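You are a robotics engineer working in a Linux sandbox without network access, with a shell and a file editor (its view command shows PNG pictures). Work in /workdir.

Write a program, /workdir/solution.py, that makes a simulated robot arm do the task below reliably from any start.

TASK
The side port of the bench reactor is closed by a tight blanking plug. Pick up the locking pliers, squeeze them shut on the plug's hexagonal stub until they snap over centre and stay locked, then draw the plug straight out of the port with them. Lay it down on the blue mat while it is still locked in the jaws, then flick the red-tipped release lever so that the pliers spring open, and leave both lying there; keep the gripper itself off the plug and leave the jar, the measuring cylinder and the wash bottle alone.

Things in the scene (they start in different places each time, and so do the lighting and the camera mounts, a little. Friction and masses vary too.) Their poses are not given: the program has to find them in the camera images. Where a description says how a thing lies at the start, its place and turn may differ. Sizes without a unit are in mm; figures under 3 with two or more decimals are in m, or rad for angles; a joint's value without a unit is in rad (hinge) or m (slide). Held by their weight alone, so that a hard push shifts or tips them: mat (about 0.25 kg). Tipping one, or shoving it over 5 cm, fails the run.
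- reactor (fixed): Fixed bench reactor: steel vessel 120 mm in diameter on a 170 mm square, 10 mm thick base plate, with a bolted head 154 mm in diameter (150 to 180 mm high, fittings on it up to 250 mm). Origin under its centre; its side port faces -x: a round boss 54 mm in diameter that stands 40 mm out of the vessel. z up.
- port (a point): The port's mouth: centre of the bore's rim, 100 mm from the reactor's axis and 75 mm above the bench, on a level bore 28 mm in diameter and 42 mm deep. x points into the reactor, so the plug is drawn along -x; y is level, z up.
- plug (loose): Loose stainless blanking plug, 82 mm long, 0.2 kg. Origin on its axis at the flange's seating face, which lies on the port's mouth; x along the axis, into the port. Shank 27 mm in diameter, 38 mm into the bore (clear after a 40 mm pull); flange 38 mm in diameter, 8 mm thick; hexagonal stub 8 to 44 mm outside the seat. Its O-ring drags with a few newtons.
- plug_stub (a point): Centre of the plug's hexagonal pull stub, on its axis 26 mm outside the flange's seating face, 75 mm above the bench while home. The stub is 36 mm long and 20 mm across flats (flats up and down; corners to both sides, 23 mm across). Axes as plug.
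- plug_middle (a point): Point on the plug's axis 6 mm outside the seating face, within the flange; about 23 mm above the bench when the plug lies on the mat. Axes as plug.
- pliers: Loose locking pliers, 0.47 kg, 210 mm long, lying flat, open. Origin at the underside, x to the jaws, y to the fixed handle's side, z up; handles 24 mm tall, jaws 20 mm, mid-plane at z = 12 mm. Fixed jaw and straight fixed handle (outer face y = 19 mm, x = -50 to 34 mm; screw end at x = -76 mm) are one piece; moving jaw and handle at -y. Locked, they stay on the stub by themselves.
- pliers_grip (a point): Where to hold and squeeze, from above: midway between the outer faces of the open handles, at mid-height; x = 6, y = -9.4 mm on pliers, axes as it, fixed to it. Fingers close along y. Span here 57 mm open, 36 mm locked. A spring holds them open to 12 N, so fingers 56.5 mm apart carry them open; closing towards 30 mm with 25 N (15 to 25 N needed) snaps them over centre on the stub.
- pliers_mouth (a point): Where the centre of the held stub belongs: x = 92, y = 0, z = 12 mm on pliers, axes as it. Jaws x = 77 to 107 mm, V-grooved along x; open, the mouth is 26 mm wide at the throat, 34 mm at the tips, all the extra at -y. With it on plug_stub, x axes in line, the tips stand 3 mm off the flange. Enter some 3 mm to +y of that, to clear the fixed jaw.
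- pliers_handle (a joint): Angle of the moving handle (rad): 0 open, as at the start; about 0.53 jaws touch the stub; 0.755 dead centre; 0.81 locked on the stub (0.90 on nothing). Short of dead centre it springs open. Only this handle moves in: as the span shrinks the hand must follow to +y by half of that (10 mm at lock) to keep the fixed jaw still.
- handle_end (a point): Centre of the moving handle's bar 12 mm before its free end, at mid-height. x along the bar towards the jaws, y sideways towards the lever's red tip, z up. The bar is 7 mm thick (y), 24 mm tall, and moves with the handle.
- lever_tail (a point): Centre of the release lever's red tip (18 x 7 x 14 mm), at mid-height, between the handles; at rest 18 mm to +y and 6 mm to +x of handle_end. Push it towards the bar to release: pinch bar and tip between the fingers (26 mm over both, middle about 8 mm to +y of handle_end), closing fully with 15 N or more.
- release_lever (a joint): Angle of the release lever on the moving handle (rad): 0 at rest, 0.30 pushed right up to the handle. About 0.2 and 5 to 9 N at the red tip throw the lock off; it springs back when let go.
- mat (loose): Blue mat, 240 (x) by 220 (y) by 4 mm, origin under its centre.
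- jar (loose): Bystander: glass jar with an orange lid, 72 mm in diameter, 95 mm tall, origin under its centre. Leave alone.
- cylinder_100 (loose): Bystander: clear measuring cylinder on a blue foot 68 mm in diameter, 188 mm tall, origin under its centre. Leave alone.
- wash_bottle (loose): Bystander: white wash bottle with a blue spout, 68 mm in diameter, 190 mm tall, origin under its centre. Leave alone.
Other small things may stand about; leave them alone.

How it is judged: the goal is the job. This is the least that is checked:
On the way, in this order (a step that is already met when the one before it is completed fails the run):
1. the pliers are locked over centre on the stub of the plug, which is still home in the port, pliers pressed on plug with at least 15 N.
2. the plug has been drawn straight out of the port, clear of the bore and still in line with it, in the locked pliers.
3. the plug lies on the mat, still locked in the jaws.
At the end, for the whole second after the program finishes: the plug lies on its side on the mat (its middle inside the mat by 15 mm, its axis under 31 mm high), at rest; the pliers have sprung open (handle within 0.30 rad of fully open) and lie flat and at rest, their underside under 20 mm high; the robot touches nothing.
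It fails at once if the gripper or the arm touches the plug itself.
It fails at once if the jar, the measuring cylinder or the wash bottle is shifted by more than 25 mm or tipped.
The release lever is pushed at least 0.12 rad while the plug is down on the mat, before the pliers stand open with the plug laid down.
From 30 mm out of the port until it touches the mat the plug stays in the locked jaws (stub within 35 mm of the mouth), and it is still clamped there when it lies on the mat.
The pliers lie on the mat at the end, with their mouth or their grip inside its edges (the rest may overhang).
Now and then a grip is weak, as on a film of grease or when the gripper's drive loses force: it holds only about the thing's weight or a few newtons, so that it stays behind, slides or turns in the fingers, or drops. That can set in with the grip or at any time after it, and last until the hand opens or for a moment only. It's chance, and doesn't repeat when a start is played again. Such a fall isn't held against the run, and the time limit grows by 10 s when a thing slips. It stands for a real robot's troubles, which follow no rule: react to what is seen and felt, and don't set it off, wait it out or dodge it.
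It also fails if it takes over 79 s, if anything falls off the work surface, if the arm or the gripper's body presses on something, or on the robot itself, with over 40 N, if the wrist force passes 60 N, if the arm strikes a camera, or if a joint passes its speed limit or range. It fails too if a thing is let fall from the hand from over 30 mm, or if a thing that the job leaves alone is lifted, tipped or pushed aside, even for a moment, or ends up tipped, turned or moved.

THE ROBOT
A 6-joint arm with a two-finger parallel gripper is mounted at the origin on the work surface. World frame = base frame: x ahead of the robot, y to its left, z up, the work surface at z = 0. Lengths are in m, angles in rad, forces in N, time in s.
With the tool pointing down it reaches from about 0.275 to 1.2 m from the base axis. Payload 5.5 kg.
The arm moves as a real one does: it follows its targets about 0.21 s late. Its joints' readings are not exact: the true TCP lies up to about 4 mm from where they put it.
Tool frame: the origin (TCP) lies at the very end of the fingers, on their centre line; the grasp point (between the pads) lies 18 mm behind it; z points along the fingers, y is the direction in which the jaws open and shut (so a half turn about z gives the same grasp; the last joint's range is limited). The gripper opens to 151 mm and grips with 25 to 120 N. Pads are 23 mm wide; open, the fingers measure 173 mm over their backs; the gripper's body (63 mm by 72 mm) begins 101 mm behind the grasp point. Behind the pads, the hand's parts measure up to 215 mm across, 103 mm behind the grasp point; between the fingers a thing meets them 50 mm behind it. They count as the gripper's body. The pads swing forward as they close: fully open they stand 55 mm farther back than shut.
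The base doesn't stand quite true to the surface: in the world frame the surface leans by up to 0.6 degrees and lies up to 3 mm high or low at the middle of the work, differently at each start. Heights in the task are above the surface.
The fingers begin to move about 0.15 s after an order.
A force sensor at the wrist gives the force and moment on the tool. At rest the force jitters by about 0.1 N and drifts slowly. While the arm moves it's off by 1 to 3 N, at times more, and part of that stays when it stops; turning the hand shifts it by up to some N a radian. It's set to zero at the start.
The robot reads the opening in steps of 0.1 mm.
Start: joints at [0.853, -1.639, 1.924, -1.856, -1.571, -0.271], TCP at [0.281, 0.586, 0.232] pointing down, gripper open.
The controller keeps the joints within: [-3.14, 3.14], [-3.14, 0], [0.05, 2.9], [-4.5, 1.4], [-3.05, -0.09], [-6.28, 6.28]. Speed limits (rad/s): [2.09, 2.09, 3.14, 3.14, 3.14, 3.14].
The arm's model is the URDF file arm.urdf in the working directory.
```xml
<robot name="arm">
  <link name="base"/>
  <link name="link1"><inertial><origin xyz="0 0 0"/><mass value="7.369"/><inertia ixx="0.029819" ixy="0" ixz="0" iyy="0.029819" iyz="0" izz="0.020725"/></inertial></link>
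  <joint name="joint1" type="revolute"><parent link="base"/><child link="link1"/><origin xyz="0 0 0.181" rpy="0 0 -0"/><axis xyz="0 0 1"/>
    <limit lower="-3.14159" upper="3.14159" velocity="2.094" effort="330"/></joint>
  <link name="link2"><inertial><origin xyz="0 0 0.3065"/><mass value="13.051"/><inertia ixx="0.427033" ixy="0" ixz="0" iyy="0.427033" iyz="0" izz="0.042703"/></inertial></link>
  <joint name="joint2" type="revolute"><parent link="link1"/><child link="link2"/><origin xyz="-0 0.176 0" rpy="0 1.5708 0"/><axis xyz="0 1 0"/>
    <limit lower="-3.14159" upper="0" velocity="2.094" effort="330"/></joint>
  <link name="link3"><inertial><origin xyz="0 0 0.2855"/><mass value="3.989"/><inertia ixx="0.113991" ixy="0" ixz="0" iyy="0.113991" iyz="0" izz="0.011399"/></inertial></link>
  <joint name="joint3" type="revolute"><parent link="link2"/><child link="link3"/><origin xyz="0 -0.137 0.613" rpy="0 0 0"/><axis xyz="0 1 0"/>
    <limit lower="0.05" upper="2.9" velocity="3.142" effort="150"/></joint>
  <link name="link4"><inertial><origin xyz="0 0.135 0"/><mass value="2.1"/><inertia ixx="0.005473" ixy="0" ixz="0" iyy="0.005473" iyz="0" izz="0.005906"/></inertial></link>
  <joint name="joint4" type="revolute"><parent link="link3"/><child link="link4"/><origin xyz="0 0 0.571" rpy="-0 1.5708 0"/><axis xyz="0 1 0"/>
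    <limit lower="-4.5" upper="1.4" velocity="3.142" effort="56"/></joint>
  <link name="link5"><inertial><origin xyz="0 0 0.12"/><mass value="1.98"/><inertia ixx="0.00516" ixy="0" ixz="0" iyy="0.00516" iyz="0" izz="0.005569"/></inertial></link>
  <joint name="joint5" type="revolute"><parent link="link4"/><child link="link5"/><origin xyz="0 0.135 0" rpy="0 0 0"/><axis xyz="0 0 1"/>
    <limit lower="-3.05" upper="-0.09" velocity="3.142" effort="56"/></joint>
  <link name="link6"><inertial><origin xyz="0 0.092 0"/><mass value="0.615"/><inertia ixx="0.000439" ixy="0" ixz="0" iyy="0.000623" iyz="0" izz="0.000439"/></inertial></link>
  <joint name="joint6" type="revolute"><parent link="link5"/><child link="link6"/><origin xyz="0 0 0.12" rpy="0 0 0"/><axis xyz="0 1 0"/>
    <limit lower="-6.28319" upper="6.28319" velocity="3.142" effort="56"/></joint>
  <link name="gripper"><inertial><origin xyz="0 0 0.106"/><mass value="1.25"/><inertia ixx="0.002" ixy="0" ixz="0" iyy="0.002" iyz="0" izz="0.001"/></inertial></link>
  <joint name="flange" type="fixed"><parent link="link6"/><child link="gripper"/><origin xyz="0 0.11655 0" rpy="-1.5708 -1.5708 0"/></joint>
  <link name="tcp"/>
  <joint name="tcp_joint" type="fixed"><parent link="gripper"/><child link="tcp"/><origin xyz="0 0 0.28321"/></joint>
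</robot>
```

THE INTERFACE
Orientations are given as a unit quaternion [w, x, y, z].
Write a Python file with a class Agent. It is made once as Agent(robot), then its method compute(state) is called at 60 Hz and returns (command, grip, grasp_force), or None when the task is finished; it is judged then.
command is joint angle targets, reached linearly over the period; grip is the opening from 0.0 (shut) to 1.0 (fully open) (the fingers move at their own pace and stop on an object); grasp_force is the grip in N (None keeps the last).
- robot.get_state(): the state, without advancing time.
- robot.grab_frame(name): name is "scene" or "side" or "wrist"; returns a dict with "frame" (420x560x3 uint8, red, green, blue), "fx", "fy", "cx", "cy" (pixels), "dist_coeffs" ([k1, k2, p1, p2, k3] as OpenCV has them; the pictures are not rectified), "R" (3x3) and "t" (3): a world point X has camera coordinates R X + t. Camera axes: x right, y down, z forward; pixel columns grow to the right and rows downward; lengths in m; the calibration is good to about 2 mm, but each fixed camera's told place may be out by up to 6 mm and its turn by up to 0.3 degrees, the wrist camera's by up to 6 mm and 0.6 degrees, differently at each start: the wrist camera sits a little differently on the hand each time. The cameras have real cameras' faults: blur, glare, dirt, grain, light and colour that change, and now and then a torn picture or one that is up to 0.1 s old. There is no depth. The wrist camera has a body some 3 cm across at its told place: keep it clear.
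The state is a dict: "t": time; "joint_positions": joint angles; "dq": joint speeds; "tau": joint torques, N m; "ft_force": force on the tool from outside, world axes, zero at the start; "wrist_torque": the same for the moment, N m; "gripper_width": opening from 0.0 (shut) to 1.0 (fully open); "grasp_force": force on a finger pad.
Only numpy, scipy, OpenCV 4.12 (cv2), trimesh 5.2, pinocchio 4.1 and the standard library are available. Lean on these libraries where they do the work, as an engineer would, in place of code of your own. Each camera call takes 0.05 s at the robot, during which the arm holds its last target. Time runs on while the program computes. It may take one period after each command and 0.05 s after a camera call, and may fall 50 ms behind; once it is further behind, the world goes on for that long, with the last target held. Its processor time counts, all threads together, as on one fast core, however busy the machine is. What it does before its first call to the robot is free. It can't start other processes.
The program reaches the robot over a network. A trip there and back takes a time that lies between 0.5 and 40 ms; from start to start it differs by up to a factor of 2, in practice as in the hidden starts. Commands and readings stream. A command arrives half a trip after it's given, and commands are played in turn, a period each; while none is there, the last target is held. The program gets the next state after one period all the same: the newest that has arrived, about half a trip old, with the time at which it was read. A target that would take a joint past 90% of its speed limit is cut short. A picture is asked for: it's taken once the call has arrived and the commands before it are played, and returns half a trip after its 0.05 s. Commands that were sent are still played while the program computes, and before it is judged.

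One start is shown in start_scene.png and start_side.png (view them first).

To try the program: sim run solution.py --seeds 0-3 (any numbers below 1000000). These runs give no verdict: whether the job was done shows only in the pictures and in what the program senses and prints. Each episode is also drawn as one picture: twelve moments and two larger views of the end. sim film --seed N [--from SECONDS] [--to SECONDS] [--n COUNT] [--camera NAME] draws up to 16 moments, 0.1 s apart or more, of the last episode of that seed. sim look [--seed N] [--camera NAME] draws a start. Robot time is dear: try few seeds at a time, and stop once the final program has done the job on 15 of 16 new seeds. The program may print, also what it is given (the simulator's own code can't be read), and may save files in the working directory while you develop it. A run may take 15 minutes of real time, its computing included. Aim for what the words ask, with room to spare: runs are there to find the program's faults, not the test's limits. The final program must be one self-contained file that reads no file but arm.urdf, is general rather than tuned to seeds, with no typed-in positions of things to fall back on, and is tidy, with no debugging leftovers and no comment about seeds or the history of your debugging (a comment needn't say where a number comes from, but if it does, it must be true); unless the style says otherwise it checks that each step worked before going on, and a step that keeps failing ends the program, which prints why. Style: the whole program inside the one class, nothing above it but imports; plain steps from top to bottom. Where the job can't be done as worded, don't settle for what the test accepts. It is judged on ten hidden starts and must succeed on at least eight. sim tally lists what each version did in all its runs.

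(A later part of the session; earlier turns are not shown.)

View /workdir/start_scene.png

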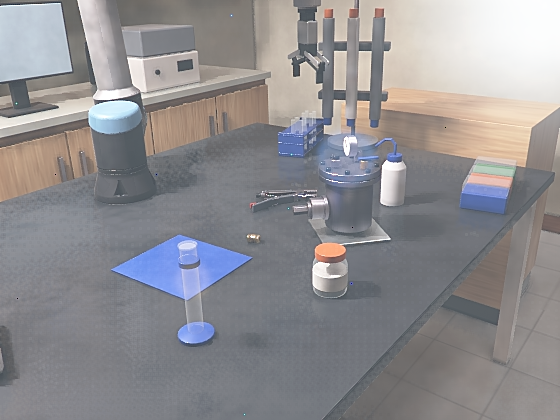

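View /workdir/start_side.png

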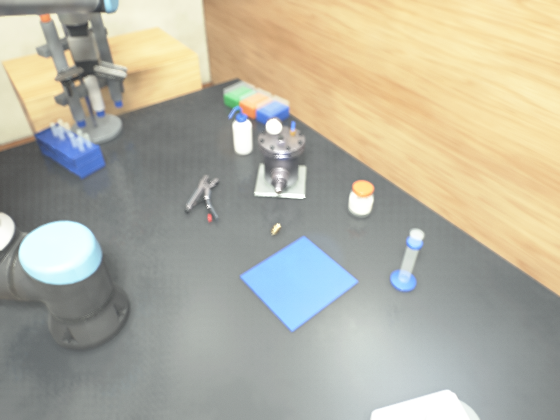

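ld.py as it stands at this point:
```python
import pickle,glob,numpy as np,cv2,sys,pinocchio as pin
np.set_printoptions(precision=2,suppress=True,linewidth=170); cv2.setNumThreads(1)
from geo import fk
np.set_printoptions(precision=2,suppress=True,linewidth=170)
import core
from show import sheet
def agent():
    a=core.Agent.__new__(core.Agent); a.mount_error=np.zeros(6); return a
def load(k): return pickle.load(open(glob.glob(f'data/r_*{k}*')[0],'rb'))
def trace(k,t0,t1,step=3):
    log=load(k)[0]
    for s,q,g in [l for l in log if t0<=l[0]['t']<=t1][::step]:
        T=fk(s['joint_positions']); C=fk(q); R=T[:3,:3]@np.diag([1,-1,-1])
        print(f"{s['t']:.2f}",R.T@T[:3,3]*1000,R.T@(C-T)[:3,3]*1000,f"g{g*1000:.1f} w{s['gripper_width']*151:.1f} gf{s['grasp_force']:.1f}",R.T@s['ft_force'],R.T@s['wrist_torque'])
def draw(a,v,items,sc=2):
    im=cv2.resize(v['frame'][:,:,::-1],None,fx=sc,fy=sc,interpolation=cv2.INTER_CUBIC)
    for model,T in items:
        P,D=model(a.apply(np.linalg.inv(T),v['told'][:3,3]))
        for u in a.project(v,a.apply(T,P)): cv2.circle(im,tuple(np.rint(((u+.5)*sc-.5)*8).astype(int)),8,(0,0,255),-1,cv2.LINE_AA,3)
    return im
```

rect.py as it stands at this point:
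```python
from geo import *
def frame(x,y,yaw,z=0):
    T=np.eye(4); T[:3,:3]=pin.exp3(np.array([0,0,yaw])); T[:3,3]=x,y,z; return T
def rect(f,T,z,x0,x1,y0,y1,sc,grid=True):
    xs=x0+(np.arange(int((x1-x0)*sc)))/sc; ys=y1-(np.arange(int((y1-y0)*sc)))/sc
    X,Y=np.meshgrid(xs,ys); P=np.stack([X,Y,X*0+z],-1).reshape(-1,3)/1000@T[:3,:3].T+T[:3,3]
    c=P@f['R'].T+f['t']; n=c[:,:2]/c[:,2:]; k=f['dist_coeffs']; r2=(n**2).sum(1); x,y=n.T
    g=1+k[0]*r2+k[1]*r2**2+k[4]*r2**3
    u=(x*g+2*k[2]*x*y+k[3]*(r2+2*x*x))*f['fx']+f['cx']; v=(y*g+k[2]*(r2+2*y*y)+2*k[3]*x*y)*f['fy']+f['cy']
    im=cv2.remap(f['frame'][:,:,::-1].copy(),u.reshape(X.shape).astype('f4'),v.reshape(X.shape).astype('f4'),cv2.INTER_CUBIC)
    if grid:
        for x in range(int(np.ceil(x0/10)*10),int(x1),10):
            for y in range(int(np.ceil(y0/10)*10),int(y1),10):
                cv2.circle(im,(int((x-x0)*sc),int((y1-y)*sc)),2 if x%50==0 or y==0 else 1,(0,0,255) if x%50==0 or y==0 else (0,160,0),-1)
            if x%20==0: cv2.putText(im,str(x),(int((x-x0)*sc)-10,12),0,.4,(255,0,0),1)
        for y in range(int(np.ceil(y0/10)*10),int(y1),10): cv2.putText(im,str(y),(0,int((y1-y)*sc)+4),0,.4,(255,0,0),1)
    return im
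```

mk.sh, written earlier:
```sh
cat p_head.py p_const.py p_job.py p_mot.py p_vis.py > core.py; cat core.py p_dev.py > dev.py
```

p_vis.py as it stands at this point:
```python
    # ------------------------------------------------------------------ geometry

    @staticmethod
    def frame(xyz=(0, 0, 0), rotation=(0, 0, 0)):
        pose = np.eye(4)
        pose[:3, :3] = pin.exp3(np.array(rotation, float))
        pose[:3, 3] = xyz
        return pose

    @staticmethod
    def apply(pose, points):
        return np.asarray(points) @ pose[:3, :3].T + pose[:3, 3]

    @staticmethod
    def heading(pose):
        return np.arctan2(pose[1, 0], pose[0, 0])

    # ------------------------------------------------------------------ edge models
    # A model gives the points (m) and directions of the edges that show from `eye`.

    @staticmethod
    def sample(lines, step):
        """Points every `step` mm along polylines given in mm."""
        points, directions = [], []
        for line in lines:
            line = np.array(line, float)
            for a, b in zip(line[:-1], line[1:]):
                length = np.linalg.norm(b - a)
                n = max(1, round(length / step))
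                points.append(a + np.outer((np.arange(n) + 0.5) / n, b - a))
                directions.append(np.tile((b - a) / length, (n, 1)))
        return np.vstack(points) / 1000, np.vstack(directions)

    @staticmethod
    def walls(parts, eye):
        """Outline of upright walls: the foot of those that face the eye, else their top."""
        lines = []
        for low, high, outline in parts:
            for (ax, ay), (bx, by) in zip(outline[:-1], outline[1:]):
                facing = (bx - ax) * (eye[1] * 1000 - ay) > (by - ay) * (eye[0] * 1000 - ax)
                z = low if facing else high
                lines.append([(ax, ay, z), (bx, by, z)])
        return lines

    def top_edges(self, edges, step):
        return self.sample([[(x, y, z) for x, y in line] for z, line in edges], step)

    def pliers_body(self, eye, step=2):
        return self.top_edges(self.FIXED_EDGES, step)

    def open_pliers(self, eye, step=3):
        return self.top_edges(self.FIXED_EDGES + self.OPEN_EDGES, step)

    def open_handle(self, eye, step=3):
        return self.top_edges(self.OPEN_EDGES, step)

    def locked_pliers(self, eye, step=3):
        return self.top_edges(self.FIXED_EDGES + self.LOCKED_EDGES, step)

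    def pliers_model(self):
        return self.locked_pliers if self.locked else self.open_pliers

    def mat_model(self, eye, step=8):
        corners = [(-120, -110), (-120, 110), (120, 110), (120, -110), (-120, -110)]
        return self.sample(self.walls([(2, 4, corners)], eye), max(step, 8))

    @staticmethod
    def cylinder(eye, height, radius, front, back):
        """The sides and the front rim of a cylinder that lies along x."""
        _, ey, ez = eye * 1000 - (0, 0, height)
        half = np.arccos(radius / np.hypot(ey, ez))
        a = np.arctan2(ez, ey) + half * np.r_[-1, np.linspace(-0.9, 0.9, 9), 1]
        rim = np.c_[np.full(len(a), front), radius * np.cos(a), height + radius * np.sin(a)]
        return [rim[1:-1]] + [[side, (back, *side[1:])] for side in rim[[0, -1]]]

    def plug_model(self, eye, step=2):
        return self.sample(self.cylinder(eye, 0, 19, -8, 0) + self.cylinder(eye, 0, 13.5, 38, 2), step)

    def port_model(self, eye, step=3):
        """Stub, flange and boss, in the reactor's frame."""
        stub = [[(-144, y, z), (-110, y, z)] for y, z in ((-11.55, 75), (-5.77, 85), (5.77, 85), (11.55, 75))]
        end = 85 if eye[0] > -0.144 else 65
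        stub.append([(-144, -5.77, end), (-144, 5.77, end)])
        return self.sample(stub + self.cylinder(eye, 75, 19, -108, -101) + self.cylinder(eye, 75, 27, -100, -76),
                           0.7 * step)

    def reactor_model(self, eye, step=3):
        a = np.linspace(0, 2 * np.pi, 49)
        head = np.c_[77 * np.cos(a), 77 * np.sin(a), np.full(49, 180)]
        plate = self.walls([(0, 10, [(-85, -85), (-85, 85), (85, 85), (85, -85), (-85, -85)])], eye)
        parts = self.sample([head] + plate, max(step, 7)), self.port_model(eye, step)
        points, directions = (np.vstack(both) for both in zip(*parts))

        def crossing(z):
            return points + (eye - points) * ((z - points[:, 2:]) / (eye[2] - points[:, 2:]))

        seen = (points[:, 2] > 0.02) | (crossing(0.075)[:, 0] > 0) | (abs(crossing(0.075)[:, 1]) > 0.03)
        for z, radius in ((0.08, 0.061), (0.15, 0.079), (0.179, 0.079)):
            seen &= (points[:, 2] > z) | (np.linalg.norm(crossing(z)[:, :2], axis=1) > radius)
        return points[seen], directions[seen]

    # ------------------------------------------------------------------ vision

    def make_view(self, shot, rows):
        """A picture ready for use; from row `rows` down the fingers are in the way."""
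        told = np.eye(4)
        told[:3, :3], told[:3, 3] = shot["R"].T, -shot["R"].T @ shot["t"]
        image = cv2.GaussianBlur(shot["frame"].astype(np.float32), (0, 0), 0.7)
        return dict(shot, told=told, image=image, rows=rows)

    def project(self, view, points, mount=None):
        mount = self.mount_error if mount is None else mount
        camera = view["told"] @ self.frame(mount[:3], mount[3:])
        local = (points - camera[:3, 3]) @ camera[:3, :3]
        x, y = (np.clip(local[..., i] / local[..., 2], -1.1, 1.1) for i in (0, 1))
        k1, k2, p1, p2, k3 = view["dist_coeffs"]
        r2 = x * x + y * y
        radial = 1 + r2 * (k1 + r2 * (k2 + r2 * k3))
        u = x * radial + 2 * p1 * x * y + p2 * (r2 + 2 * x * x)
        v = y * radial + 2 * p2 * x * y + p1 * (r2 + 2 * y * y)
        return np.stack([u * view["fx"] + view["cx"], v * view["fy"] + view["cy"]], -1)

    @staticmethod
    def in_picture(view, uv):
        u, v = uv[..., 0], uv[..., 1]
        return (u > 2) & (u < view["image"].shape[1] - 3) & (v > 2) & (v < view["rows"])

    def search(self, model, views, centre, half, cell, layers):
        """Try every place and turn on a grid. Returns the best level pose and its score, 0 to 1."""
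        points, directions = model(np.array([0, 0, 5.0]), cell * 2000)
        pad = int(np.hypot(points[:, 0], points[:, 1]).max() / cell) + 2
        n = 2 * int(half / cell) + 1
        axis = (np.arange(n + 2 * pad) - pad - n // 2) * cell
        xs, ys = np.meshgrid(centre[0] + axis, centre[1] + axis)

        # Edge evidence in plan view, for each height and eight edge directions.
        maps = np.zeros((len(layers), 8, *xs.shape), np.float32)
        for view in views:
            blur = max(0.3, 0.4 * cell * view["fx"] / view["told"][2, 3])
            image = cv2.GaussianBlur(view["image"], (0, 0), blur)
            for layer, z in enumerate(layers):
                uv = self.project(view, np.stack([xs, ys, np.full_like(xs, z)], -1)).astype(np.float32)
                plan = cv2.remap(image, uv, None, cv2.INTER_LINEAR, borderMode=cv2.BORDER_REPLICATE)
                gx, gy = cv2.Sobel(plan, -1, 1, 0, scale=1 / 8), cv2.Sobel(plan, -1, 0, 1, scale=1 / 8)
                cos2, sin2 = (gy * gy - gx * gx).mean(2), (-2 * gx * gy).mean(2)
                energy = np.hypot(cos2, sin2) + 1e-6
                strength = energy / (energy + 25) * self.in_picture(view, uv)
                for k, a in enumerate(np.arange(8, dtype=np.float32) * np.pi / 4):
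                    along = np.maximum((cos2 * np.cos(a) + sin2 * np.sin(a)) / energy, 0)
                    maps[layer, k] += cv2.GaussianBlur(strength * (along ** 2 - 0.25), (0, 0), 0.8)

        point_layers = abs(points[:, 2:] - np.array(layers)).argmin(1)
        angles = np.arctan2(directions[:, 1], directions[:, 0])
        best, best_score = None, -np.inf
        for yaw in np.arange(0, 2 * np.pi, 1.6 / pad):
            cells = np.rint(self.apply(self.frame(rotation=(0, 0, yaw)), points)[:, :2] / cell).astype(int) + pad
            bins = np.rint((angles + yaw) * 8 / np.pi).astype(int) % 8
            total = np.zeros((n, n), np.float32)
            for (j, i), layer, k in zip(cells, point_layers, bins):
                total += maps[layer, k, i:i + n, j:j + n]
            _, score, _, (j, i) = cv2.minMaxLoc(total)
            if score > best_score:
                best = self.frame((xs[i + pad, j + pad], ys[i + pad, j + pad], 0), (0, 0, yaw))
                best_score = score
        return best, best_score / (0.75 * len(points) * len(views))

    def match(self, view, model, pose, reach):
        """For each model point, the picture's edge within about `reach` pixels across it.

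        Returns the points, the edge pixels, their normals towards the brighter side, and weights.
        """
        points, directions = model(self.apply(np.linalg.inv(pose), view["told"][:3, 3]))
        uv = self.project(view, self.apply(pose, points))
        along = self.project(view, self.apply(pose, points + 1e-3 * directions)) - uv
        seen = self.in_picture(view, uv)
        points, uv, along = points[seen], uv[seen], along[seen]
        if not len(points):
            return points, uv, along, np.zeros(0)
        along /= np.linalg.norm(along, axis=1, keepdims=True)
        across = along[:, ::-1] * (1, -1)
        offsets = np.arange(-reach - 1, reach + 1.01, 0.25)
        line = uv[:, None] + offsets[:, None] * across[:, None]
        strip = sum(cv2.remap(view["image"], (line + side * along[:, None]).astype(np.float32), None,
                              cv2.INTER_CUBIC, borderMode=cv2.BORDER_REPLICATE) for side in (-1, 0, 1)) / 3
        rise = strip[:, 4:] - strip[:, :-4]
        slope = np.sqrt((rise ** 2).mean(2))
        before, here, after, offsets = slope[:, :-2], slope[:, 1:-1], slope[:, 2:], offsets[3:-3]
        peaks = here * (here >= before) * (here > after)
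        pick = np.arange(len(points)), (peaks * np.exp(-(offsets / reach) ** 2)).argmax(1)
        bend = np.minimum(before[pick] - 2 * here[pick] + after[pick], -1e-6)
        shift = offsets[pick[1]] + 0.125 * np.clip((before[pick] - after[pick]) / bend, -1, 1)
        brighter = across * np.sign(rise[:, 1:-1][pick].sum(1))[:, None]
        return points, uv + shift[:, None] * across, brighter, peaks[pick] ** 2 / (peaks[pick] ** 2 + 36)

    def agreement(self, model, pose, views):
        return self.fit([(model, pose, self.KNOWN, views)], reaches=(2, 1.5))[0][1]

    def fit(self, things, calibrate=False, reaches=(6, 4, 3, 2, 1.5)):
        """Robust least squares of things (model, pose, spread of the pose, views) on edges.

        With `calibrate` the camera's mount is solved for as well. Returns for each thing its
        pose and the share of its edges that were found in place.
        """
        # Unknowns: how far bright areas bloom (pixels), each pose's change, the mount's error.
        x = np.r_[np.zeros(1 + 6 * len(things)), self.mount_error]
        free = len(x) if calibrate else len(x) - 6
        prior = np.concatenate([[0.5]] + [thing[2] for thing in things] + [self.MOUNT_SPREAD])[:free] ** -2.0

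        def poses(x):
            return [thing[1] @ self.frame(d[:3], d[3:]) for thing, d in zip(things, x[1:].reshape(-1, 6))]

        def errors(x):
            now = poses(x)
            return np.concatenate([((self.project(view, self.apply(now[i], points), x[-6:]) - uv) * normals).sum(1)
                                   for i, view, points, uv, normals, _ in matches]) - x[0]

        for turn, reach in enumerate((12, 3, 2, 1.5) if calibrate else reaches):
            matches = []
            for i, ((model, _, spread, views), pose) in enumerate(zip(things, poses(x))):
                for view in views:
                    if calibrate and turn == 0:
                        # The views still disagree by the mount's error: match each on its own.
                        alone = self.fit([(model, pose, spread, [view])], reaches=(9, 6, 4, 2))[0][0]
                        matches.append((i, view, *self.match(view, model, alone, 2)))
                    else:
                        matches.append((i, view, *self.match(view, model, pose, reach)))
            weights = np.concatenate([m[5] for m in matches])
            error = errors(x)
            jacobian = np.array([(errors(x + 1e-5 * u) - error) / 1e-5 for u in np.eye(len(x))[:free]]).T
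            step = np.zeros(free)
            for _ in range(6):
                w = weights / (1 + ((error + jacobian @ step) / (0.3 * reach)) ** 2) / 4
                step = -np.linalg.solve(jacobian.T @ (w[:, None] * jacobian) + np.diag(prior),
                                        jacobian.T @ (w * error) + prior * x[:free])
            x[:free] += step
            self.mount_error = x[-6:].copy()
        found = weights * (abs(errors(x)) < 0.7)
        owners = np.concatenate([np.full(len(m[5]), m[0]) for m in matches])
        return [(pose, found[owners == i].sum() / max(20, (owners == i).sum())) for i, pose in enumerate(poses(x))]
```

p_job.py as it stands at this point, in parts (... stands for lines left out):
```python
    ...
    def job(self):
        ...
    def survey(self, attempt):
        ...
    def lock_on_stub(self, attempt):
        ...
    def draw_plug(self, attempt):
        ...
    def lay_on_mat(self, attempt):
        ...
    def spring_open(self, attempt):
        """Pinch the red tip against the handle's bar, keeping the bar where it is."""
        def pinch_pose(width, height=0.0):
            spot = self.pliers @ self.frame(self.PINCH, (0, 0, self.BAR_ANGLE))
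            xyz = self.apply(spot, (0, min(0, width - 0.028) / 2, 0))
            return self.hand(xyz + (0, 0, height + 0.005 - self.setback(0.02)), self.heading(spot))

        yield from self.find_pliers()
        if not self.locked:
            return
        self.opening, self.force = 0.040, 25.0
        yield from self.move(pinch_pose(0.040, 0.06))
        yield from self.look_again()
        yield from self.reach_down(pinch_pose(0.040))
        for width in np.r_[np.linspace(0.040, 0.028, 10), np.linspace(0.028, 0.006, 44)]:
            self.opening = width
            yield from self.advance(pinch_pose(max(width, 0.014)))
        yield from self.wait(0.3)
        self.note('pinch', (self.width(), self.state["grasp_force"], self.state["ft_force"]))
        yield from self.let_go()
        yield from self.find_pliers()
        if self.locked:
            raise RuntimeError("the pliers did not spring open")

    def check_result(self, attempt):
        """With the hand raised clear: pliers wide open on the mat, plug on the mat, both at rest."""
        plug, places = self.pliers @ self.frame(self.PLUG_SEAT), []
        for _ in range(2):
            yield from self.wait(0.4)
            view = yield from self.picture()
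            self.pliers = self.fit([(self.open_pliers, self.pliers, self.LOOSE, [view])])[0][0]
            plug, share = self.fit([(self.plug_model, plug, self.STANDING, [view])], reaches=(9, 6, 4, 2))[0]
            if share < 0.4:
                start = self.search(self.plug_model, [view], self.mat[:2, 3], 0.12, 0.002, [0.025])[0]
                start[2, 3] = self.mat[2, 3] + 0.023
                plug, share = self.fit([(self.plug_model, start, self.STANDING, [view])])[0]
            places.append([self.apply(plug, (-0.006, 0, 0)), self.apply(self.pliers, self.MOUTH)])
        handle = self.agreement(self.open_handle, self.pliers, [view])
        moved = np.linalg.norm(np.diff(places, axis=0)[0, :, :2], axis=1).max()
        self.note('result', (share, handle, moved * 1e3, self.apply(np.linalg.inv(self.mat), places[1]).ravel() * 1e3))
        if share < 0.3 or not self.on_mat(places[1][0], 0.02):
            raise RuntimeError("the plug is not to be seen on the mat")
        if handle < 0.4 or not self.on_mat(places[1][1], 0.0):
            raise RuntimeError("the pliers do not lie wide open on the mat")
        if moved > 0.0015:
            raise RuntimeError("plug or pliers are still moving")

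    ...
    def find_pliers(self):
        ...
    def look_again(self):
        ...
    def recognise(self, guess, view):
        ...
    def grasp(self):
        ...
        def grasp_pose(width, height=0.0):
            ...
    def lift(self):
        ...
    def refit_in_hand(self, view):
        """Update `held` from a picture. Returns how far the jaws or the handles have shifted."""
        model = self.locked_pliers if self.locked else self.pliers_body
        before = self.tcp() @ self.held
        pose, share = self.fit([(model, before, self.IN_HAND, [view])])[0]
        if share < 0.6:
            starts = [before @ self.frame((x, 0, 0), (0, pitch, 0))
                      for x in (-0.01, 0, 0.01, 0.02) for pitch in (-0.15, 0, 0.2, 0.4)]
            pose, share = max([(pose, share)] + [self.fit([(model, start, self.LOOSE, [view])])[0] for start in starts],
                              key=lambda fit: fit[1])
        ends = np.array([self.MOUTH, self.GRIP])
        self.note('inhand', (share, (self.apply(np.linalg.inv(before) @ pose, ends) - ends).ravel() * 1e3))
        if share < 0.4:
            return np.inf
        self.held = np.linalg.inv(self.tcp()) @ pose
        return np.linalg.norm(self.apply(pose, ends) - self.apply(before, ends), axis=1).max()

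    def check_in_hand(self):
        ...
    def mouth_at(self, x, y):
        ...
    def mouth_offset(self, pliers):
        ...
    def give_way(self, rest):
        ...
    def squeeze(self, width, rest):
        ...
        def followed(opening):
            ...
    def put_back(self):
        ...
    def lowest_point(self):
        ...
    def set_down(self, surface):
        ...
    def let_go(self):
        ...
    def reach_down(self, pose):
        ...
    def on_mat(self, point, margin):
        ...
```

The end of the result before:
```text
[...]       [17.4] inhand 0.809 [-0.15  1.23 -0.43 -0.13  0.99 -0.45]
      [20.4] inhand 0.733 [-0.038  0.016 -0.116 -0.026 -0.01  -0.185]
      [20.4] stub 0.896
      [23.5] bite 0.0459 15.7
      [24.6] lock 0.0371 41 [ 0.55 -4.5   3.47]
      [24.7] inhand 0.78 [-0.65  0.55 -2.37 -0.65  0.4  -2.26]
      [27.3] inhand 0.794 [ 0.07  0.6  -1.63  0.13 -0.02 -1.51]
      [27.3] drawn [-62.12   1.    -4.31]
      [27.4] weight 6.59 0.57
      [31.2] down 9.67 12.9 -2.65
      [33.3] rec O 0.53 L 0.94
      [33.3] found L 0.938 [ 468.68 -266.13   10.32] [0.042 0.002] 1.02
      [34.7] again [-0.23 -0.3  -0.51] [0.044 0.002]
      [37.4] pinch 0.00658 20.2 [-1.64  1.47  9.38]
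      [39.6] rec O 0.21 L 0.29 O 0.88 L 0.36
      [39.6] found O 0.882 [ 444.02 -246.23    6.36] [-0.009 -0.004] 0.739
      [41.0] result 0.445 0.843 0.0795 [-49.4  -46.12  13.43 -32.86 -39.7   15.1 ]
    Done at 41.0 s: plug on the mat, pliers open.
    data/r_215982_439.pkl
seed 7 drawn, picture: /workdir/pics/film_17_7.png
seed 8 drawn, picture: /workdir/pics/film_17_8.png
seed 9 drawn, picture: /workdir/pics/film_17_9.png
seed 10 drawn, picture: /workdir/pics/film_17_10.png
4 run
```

```bash
cd /workdir; cat > t9.py <<'E'
from ld import *; from rect import rect
ims=[]
for k in ('_967','_748','_831','_439'):
    log,pics,notes=load(k); a=agent(); S=notes[-1][3]; a.mount_error=S['E']; v=a.make_view(pics[-1][2],245)
    C=v['told']@a.frame(a.mount_error[:3],a.mount_error[3:]); f=dict(pics[-1][2],R=C[:3,:3].T,t=-C[:3,:3].T@C[:3,3])
    ims.append(rect(f,S['P'],14,50,180,-50,40,7))
sheet(ims,2,'m.png')
E
python3 t9.py
```

View /workdir/m.png

View /workdir/pics/film_17_9.png

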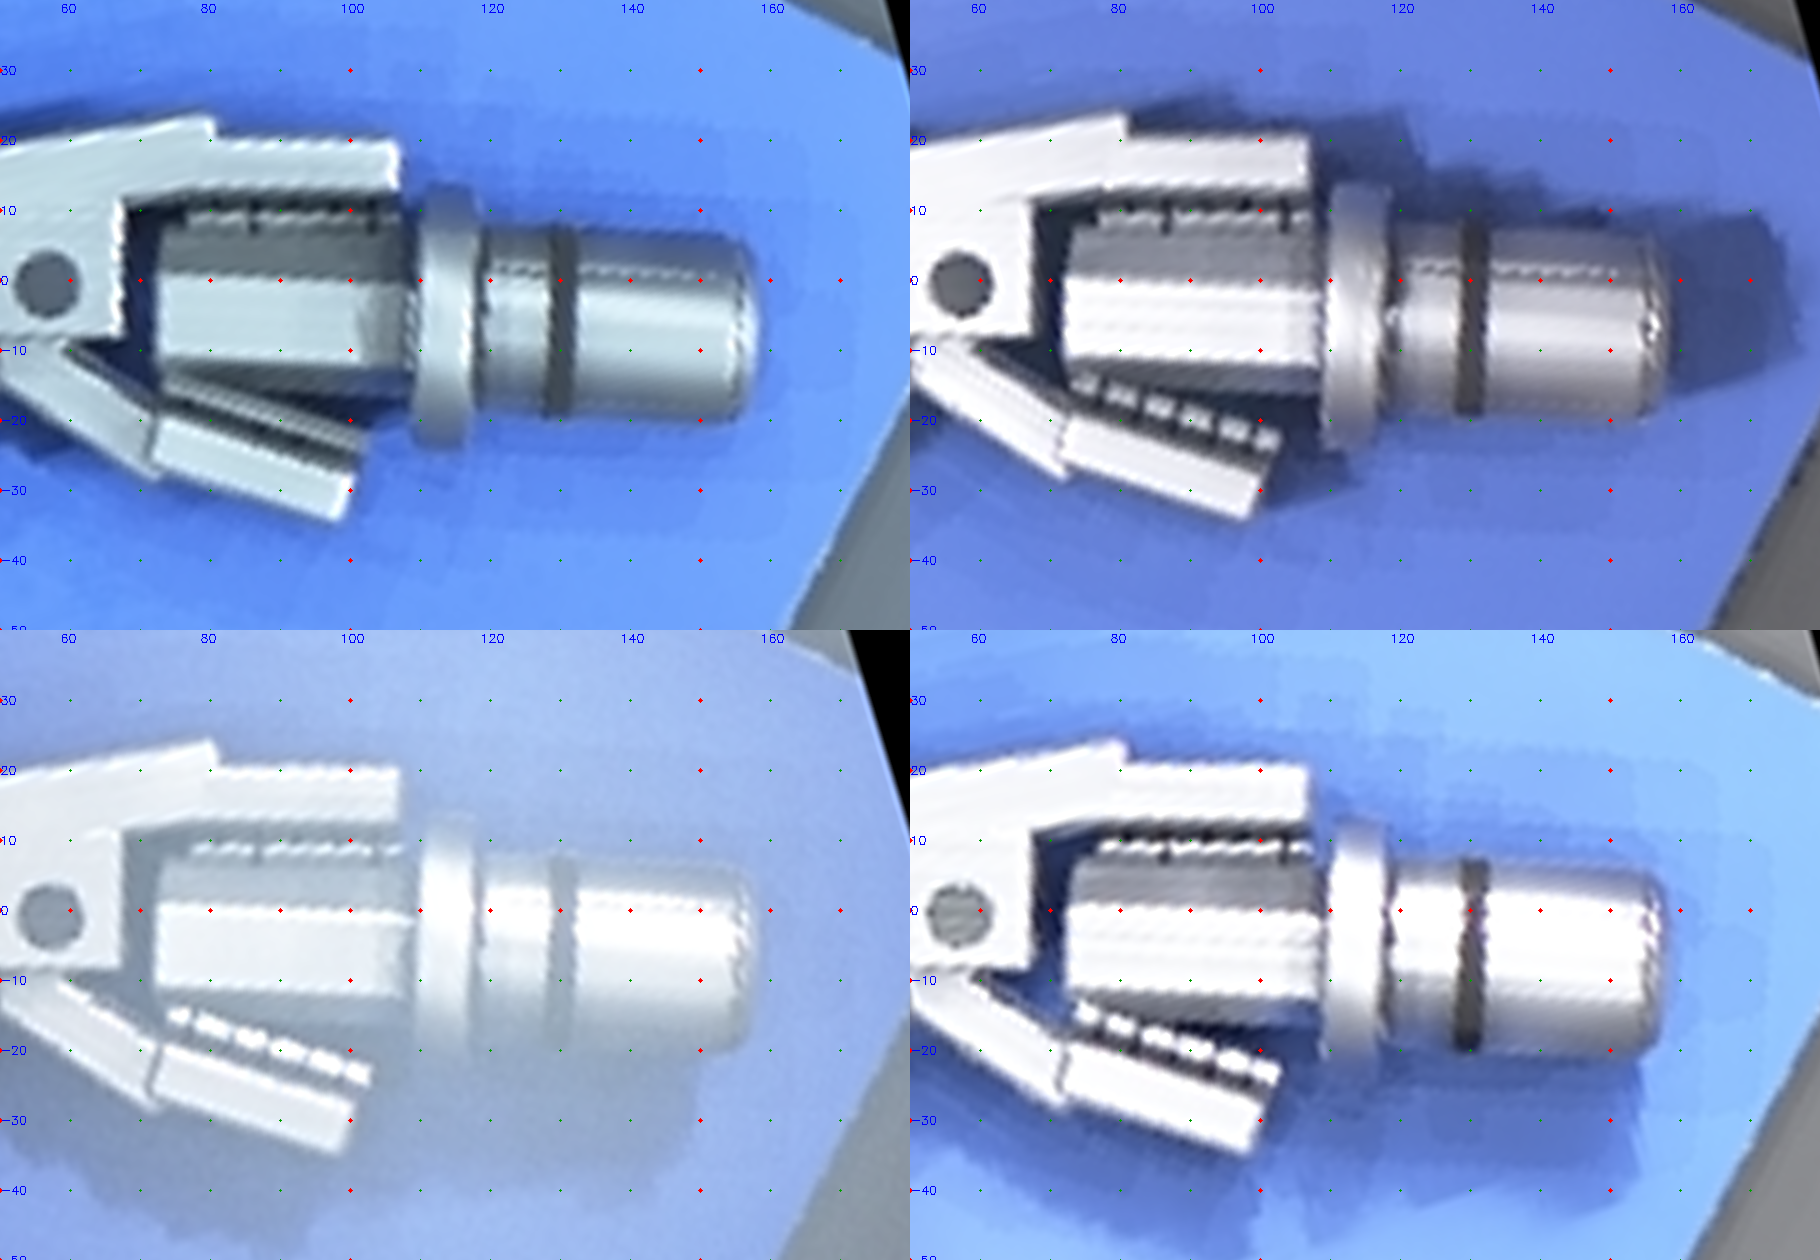

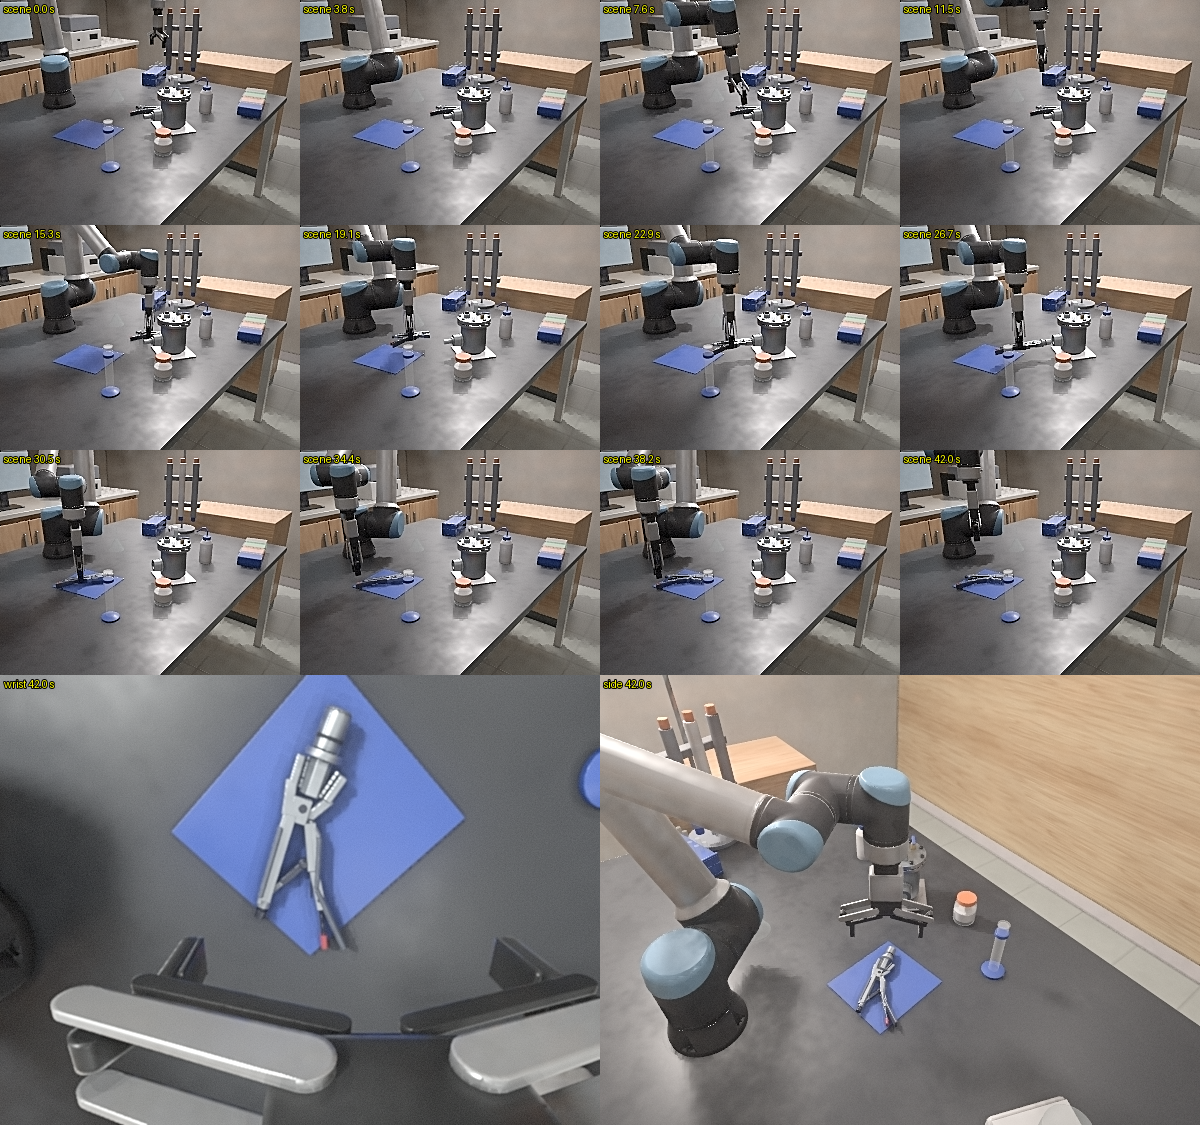

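```bash
cd /workdir; python3 - <<'E'
def rep(a,b):
    global j
    assert j.count(a)==1,a
    j=j.replace(a,b)
def block(a,b,new):
    global j
    i=j.index(a); k=j.index(b,i); j=j[:i]+new+j[k:]
j=open('p_vis.py').read()
rep('''        return self.sample(self.cylinder(eye, 0, 19, -8, 0) + self.cylinder(eye, 0, 13.5, 38, 2), step)
''','''        """Flange, shank, O-ring and the stub's end, in the plug's frame."""
        rims = [self.cylinder(eye, 0, radius, x, 0)[0] for radius, x in ((19, 0), (13.5, 10.3), (13.5, 14), (10, -44))]
        return self.sample(rims + self.cylinder(eye, 0, 19, -8, 0) + self.cylinder(eye, 0, 13.5, 38, 2), step)
''')
open('p_vis.py','w').write(j)
j=open('p_job.py').read()
rep("np.linspace(0.028, 0.006, 44)","np.linspace(0.028, 0.008, 40)")
block("        plug, places = self.pliers","        handle = self.agreement",'''        places = []
        for _ in range(2):
            yield from self.wait(0.4)
            view = yield from self.picture()
            self.pliers = self.fit([(self.open_pliers, self.pliers, self.LOOSE, [view])])[0][0]
            seat = self.apply(self.pliers, self.PLUG_SEAT)
            level = self.frame((seat[0], seat[1], self.mat[2, 3] + 0.023), (0, 0, self.heading(self.pliers)))
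            plug, share = self.best_fit(self.plug_model, [level @ self.frame((0, y, 0)) for y in (0, -0.005, -0.01)],
                                        self.STANDING, view)
            places.append([self.apply(plug, (-0.006, 0, 0)), self.apply(self.pliers, self.MOUTH)])
''')
block("            pose, share = max([(pose, share)]","        ends = np.array","            pose, share = self.best_fit(model, starts, self.LOOSE, view)\n")
open('p_job.py','w').write(j)
j=open('p_vis.py').read()
rep("    def fit(self, things",'''    def best_fit(self, model, starts, spread, view):
        return max((self.fit([(model, start, spread, [view])])[0] for start in starts), key=lambda fit: fit[1])

    def fit(self, things''')
open('p_vis.py','w').write(j)
E
sh mk.sh
cat > t10.py <<'E'
from ld import *
for k in ('_967','_748','_831','_439','_384','_500'):
    log,pics,notes=load(k); a=agent(); S=notes[-1][3]; a.mount_error=S['E']; v=a.make_view(pics[-1][2],245); P=S['P']
    seat=a.apply(P,a.PLUG_SEAT); L=a.frame((seat[0],seat[1],S['M'][2,3]+.023),(0,0,a.heading(P)))
    Q,q=a.best_fit(a.plug_model,[L@a.frame((0,y,0)) for y in (0,-.005,-.01)],a.STANDING,v)
    _,q0=a.best_fit(a.plug_model,[L@a.frame((-.04,y+.06,0)) for y in (0,-.005,-.01)],a.STANDING,v)
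    out=f"{k} {q:.2f} (empty mat {q0:.2f}) {(np.linalg.inv(L)@Q)[:3,3]*1e3}"
    n=[n for n in notes if n[1]=='drawn']
    if n:
        p=[p for p in pics if p[3]['t']<=n[0][0]][-1]; v=a.make_view(p[2],210); P=fk(p[3]['joint_positions'])@n[0][3]['H']
        Q,q=a.fit([(a.plug_model,P@a.frame(a.PLUG_SEAT),a.IN_HAND,[v])])[0]; out+=f" held {q:.2f} {(np.linalg.inv(P)@Q)[:3,3]*1e3}"
    print(out)
E
python3 t10.py
cat > p_fault.py <<'E'

Logged=Agent
class Agent(Logged):
    def compute(s,st):
        r=super().compute(st)
        if r is None: return r
        key,nth,delay,width,dur=FAULT
        ts=[n[0] for n in s.notes if n[1]==key]
        if len(ts)>nth and ts[nth]+delay<st['t']<ts[nth]+delay+dur and not getattr(s,'over',0):
            if not hasattr(s,'said'): s.said=1; print('  FAULT at',round(st['t'],2))
            if s.opening>width+.004: s.over=1
            return r[0],max(r[1],width/.151),r[2]
        return r
E
mkf(){ (cat dev.py p_fault.py; echo "FAULT=$2") > $1.py; }
mkf f1 "('inhand',0,1.2,.064,99)"; mkf f2 "('stub',0,1.9,.064,99)"; mkf f3 "('lock',0,.3,.0405,99)"; mkf f4 "('drawn',0,.3,.048,99)"; mkf f5 "('lock',0,1.9,.0402,99)"
i=11; for f in f1 f2 f3 f4 f5; do sim run $f.py --seeds $i > $f.out 2>&1; i=$((i+1)); done; cat f?.out
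```

```text
_967 0.82 (empty mat 0.05) [-1.22 -5.34 -1.64] held 0.50 [117.34   0.29  11.83]
_748 0.75 (empty mat 0.04) [-1.31 -5.14 -0.84] held 0.60 [116.92   0.77  12.66]
_831 0.51 (empty mat 0.04) [-1.83 -9.11 -0.85] held 0.44 [117.47  -0.49  11.84]
_439 0.77 (empty mat 0.04) [-1.21 -5.78 -1.44] held 0.64 [117.95  -0.41  11.38]
_384 0.64 (empty mat 0.03) [-0.26 -5.11 -1.88]
_500 0.60 (empty mat 0.08) [-1.19 -5.8  -0.28]
seed 11: stopped at 29.55 s: the force at the wrist passed 60 N (29.55 s, 0.97 s of it while the program computed)
  peaks (forces smoothed over 0.04 s; joint_speed as a share of its limit): {'wrist_N': 71.79, 'joint_speed': 0.63}
  printed:
      [3.8] coarse 0.558 0.292 0.674
      [9.0] survey 0.686 0.976 [ 0.03 -2.87 -2.93  3.89 -6.75 -3.67]
      [10.4] rec O 0.91 L 0.54
      [12.1] rec O 0.9 L 0.66
      [12.1] found O 0.917 [490.32 291.43  -2.32] [-0. -0.] 0.959
      [13.5] again [-0.047 -0.124 -0.027] [-0.003 -0.   ]
      [15.7] grasp 0.0587 10.2 [ 0.84 -0.52  2.91]
      [16.9] inhand 0.965 [-0.13  1.05 -0.13 -0.07  0.7  -0.26]
      FAULT at 18.13
    18.4 s, lock_on_stub: the pliers have slipped out of the fingers
      [20.5] rec O 0.32 L 0.38 O 0.54 L 0.55
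      [20.5] found L 0.558 [366.98 138.64  -1.1 ] [-0.018 -0.002] 0.595
      [22.2] again [ 0.08  0.22 -0.52] [-0.019 -0.002]
      [24.9] pinch 0.00795 0 [-0.411 -0.223 -0.135]
      [27.1] rec O 0.55 L 0.55 O 0.55 L 0.54
      [27.1] found O 0.619 [361.43 134.54 -18.39] [-0.083 -0.001] 0.595
      [28.6] again [-0.179 -0.064  0.281] [-0.078 -0.001]
seed 11 drawn, picture: /workdir/pics/film_18_11.png
1 run
seed 12: ran (56.35 s, 0.95 s of it while the program computed)
  peaks (forces smoothed over 0.04 s; joint_speed as a share of its limit): {'wrist_N': 8.78, 'joint_speed': 0.62}
  printed:
      [3.8] coarse 0.583 0.305 0.8
      [8.9] survey 0.702 0.931 [ 0.44  1.75  1.72  3.07  5.53 -0.72]
      [10.3] rec O 0.94 L 0.61
      [12.0] rec O 0.92 L 0.67
      [12.0] found O 0.918 [456.41 255.93   2.35] [-0.001 -0.001] 1.21
      [13.4] again [-0.01  -0.155  0.275] [-0.009 -0.001]
      [15.7] grasp 0.0587 10.1 [-0.08 -0.28  3.06]
      [16.9] inhand 0.953 [ 0.06  0.85 -0.51  0.06  0.64 -0.32]
      [19.4] inhand 0.904 [-0.067 -0.12  -0.498 -0.103  0.043 -0.364]
      [19.4] stub 0.777
      FAULT at 21.26
      [22.5] bite 0.0639 0
    22.5 s, lock_on_stub: the jaws do not bite on the stub
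    23.7 s, lock_on_stub: the pliers have slipped out of the fingers
      [25.8] rec O 0.56 L 0.36 O 0.77 L 0.48
      [25.8] found O 0.77 [493.4   87.11   5.32] [ 0.018 -0.002] 0.612
      [27.4] again [0.1  0.07 0.94] [ 0.017 -0.002]
      [29.7] grasp 0.0584 9.98 [-0.31 -0.13  2.93]
      [32.0] inhand 0.828 [-0.3   0.6  -2.65 -0.39  0.7  -2.  ]
      [34.2] inhand 0.847 [-0.22 -0.01 -1.44 -0.27 -0.06 -1.04]
      [34.2] stub 0.859
      [37.3] bite 0.0459 15.3
      [38.3] lock 0.0369 40.8 [ 0.15 -4.52  2.76]
      [38.4] inhand 0.786 [ 0.04  0.26 -0.85  0.08  0.21 -1.05]
      [41.1] inhand 0.8 [ 0.08  0.8  -1.8   0.15 -0.13 -1.58]
      [41.1] drawn [-62.37   1.07  -3.  ]
      [41.3] weight 6.75 0.681
      [45.3] down 9.04 14.9 -3
      [47.4] rec O 0.5 L 0.87
      [47.4] found L 0.875 [ 397.98 -229.85   11.54] [ 0.055 -0.002] 0.728
      [48.7] again [-0.398 -0.257 -0.325] [ 0.05  -0.002]
      [51.4] pinch 0.00832 10 [0.1  1.37 6.17]
      [53.6] rec O 0.21 L 0.3 O 0.81 L 0.55
      [53.6] found O 0.822 [ 379.92 -202.79    8.47] [ 0.004 -0.009] 0.442
      [54.9] result 0.742 0.798 0.0247 [49.81 45.6  22.63 31.73 41.31 17.68]
    Done at 54.9 s: plug on the mat, pliers open.
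    data/r_216255_9.pkl
seed 12 drawn, picture: /workdir/pics/film_19_12.png
1 run
seed 13: ran (48.6 s, 0.78 s of it while the program computed)
  peaks (forces smoothed over 0.04 s; joint_speed as a share of its limit): {'wrist_N': 11.42, 'joint_speed': 0.61}
  printed:
      [3.7] coarse 0.551 0.342 0.717
      [8.8] survey 0.702 0.966 [-1.44 -0.79  1.39 -3.18 -3.97 -2.2 ]
      [10.2] rec O 0.89 L 0.36
      [11.8] rec O 0.92 L 0.62
      [11.8] found O 0.897 [499.7  320.68   4.16] [-0. -0.] 1.18
      [13.2] again [-0.    -0.125 -0.051] [-0.004 -0.   ]
      [15.4] grasp 0.0587 9.71 [ 0.88 -0.24  2.79]
      [16.6] inhand 0.969 [-0.01  0.82 -0.08  0.01  0.45  0.12]
      [19.8] inhand 0.98 [-0.019 -0.001 -0.159 -0.025  0.155 -0.243]
      [19.8] stub 0.658
      [22.9] bite 0.0459 15.6
      [23.9] lock 0.0371 40.9 [ 1.08 -4.45  2.92]
      [24.0] inhand 0.761 [-0.99  0.52 -1.89 -0.95  0.46 -2.11]
      FAULT at 24.23
      [24.8] inhand 0.823 [ 0.45 -0.12 -0.24  0.45  0.42 -0.69]
    25.8 s, draw_plug: the fingers slide on the handles
      [27.0] rec O 0.54 L 0.95
      [27.0] found L 0.946 [564.11  23.69  56.15] [0.104 0.003] 0.72
      [28.3] again [-0.33 -0.36 -0.77] [0.097 0.003]
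      [30.6] grasp 0.0375 40.8 [ 0.35 -2.99  1.33]
      [32.8] inhand 0.819 [-0.21  0.47 -1.79 -0.26  0.53 -1.53]
      [32.8] drawn [-62.58   1.6   -1.77]
      [33.0] weight 6.97 0.627
      [37.4] down 11.1 7.39 -4.98
      [39.5] rec O 0.56 L 0.95
      [39.5] found L 0.954 [ 481.85 -289.21   10.39] [ 0.043 -0.001] 0.692
      [40.9] again [-0.294 -0.235 -0.27 ] [ 0.039 -0.002]
      [43.5] pinch 0.00832 9.68 [1.08 1.03 5.33]
      [45.7] rec O 0.25 L 0.32 O 0.86 L 0.63
      [45.7] found O 0.861 [ 464.46 -261.44    5.62] [-0.004 -0.002] 0.405
      [47.1] result 0.827 0.837 0.107 [50.44 43.73 21.56 31.39 40.22 14.32]
    Done at 47.1 s: plug on the mat, pliers open.
    data/r_216375_11.pkl
seed 13 drawn, picture: /workdir/pics/film_20_13.png
1 run
seed 14: ran (50.49 s, 1.34 s of it while the program computed)
  peaks (forces smoothed over 0.04 s; joint_speed as a share of its limit): {'wrist_N': 12.93, 'joint_speed': 0.61}
  printed:
      [3.8] coarse 0.592 0.282 0.785
      [9.0] survey 0.77 0.973 [-0.74 -2.3  -0.96 -0.45  4.15  0.06]
      [10.6] rec O 0.85 L 0.52
      [12.3] rec O 0.9 L 0.66
      [12.3] found O 0.828 [517.17 258.48   1.07] [-0. -0.] 0.791
      [13.8] again [ 0.095 -0.023  0.19 ] [-0.002 -0.001]
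      [16.0] grasp 0.0587 10.3 [ 0.32 -0.23  1.39]
      [17.2] inhand 0.921 [-0.04  0.5  -0.79 -0.02  0.07 -0.62]
      [20.8] inhand 0.968 [ 0.033  0.045 -0.096  0.015  0.236 -0.117]
      [20.8] stub 0.936
      [23.9] bite 0.0459 15.7
      [25.0] lock 0.037 40.9 [ 2.6  -3.2   3.13]
      [25.1] inhand 0.666 [-0.5   0.51 -0.94 -0.46  0.64 -1.3 ]
      [27.7] inhand 0.822 [ 0.11  0.64 -1.01  0.2   0.09 -1.19]
      [27.7] drawn [-62.1    1.1   -2.23]
      [27.9] weight 6.47 0.661
      FAULT at 28.03
    28.4 s, lay_on_mat: the pliers have slipped out of the fingers
      [30.5] rec O 0.36 L 0.42 O 0.41 L 0.8
      [30.5] found L 0.8 [ 529.57 -140.58   10.72] [ 0.044 -0.005] 0.95
      [32.1] again [-0.18 -0.37 -0.83] [ 0.039 -0.005]
      [34.5] grasp 0.038 37.9 [-1.22 -0.85  9.72]
      [35.6] inhand 0.803 [-0.48 -0.16 -3.28 -0.56 -0.29 -2.66]
      [39.3] down 10.6 8.11 -6.3
      [41.4] rec O 0.5 L 0.87
      [41.4] found L 0.863 [ 453.87 -207.12    9.59] [ 0.042 -0.001] 0.745
      [42.7] again [-0.2   -0.225 -0.035] [ 0.038 -0.002]
      [45.4] pinch 0.00832 10.1 [0.25 1.51 5.28]
      [47.6] rec O 0.19 L 0.29 O 0.88 L 0.4
      [47.6] found O 0.865 [ 435.37 -180.13    7.68] [-0.022 -0.007] 0.459
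      [49.0] result 0.819 0.911 0.0234 [-50.37 -44.06  21.7  -32.26 -40.15  14.77]
    Done at 49.0 s: plug on the mat, pliers open.
    data/r_216487_94.pkl
seed 14 drawn, picture: /workdir/pics/film_21_14.png
1 run
seed 15: ran (50.45 s, 1.32 s of it while the program computed)
  peaks (forces smoothed over 0.04 s; joint_speed as a share of its limit): {'wrist_N': 15.94, 'joint_speed': 0.63}
  printed:
      [3.8] coarse 0.571 0.32 0.653
      [9.0] survey 0.721 0.959 [ 5.3   1.55  2.12 10.3   5.17 -0.64]
      [10.5] rec O 0.33 L 0.27 O 0.85 L 0.55
      [12.3] rec O 0.86 L 0.63
      [12.3] found O 0.859 [435.27 295.66   1.64] [ 0. -0.] 1.26
      [13.8] again [-0.004 -0.014 -0.203] [-0.001 -0.   ]
      [16.0] grasp 0.0589 10.4 [ 0.7  -1.41  5.08]
      [17.2] inhand 0.965 [ 0.21  0.99 -0.53  0.24  0.68 -0.43]
      [20.2] inhand 0.987 [-0.013 -0.116 -0.408 -0.032 -0.06  -0.321]
      [20.2] stub 0.817
      [23.3] bite 0.0459 16.1
      [24.4] lock 0.037 41.2 [-0.48 -4.52  2.58]
      [24.5] inhand 0.75 [-0.48  0.59 -0.25 -0.39  0.41 -0.77]
      FAULT at 26.27
      [27.0] inhand 0.572 [ -5.67  -0.55 -51.49  -3.06   0.4  -14.92]
      [27.3] inhand 0.699 [ -1.77  -0.14  -5.57   1.12  -1.43 -18.22]
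      [27.3] drawn [-66.55  -0.74 -55.88]
      [27.6] weight -0.455 0.339
    27.7 s, lay_on_mat: the pliers have slipped out of the fingers
      [29.7] rec O 0.48 L 0.8 O 0.53 L 0.89
      [29.7] found L 0.895 [476.31 -22.11   3.04] [ 0.061 -0.005] 0.646
      [31.2] again [-0.27 -0.19 -0.83] [ 0.058 -0.005]
      [33.5] grasp 0.038 38.1 [-5.41 -1.72 15.1 ]
      [34.8] inhand 0.784 [ 0.13  0.68 -1.82  0.1   0.37 -1.38]
      [39.3] down 9.25 4.28 -8.61
      [41.4] rec O 0.5 L 0.86
      [41.4] found L 0.869 [ 476.75 -240.01    4.09] [ 0.058 -0.002] 0.98
      [42.8] again [-0.307 -0.231 -0.415] [ 0.055 -0.002]
      [45.5] pinch 0.00832 9.61 [0.63 0.75 5.41]
      [47.7] rec O 0.16 L 0.23 O 0.8 L 0.48
      [47.7] found O 0.797 [ 452.83 -219.36    2.49] [ 0.006 -0.007] 0.708
      [49.0] result 0.693 0.846 0.0656 [51.51 43.79 21.67 32.11 39.22 14.94]
    Done at 49.0 s: plug on the mat, pliers open.
    data/r_216611_646.pkl
seed 15 drawn, picture: /workdir/pics/film_22_15.png
1 run
```

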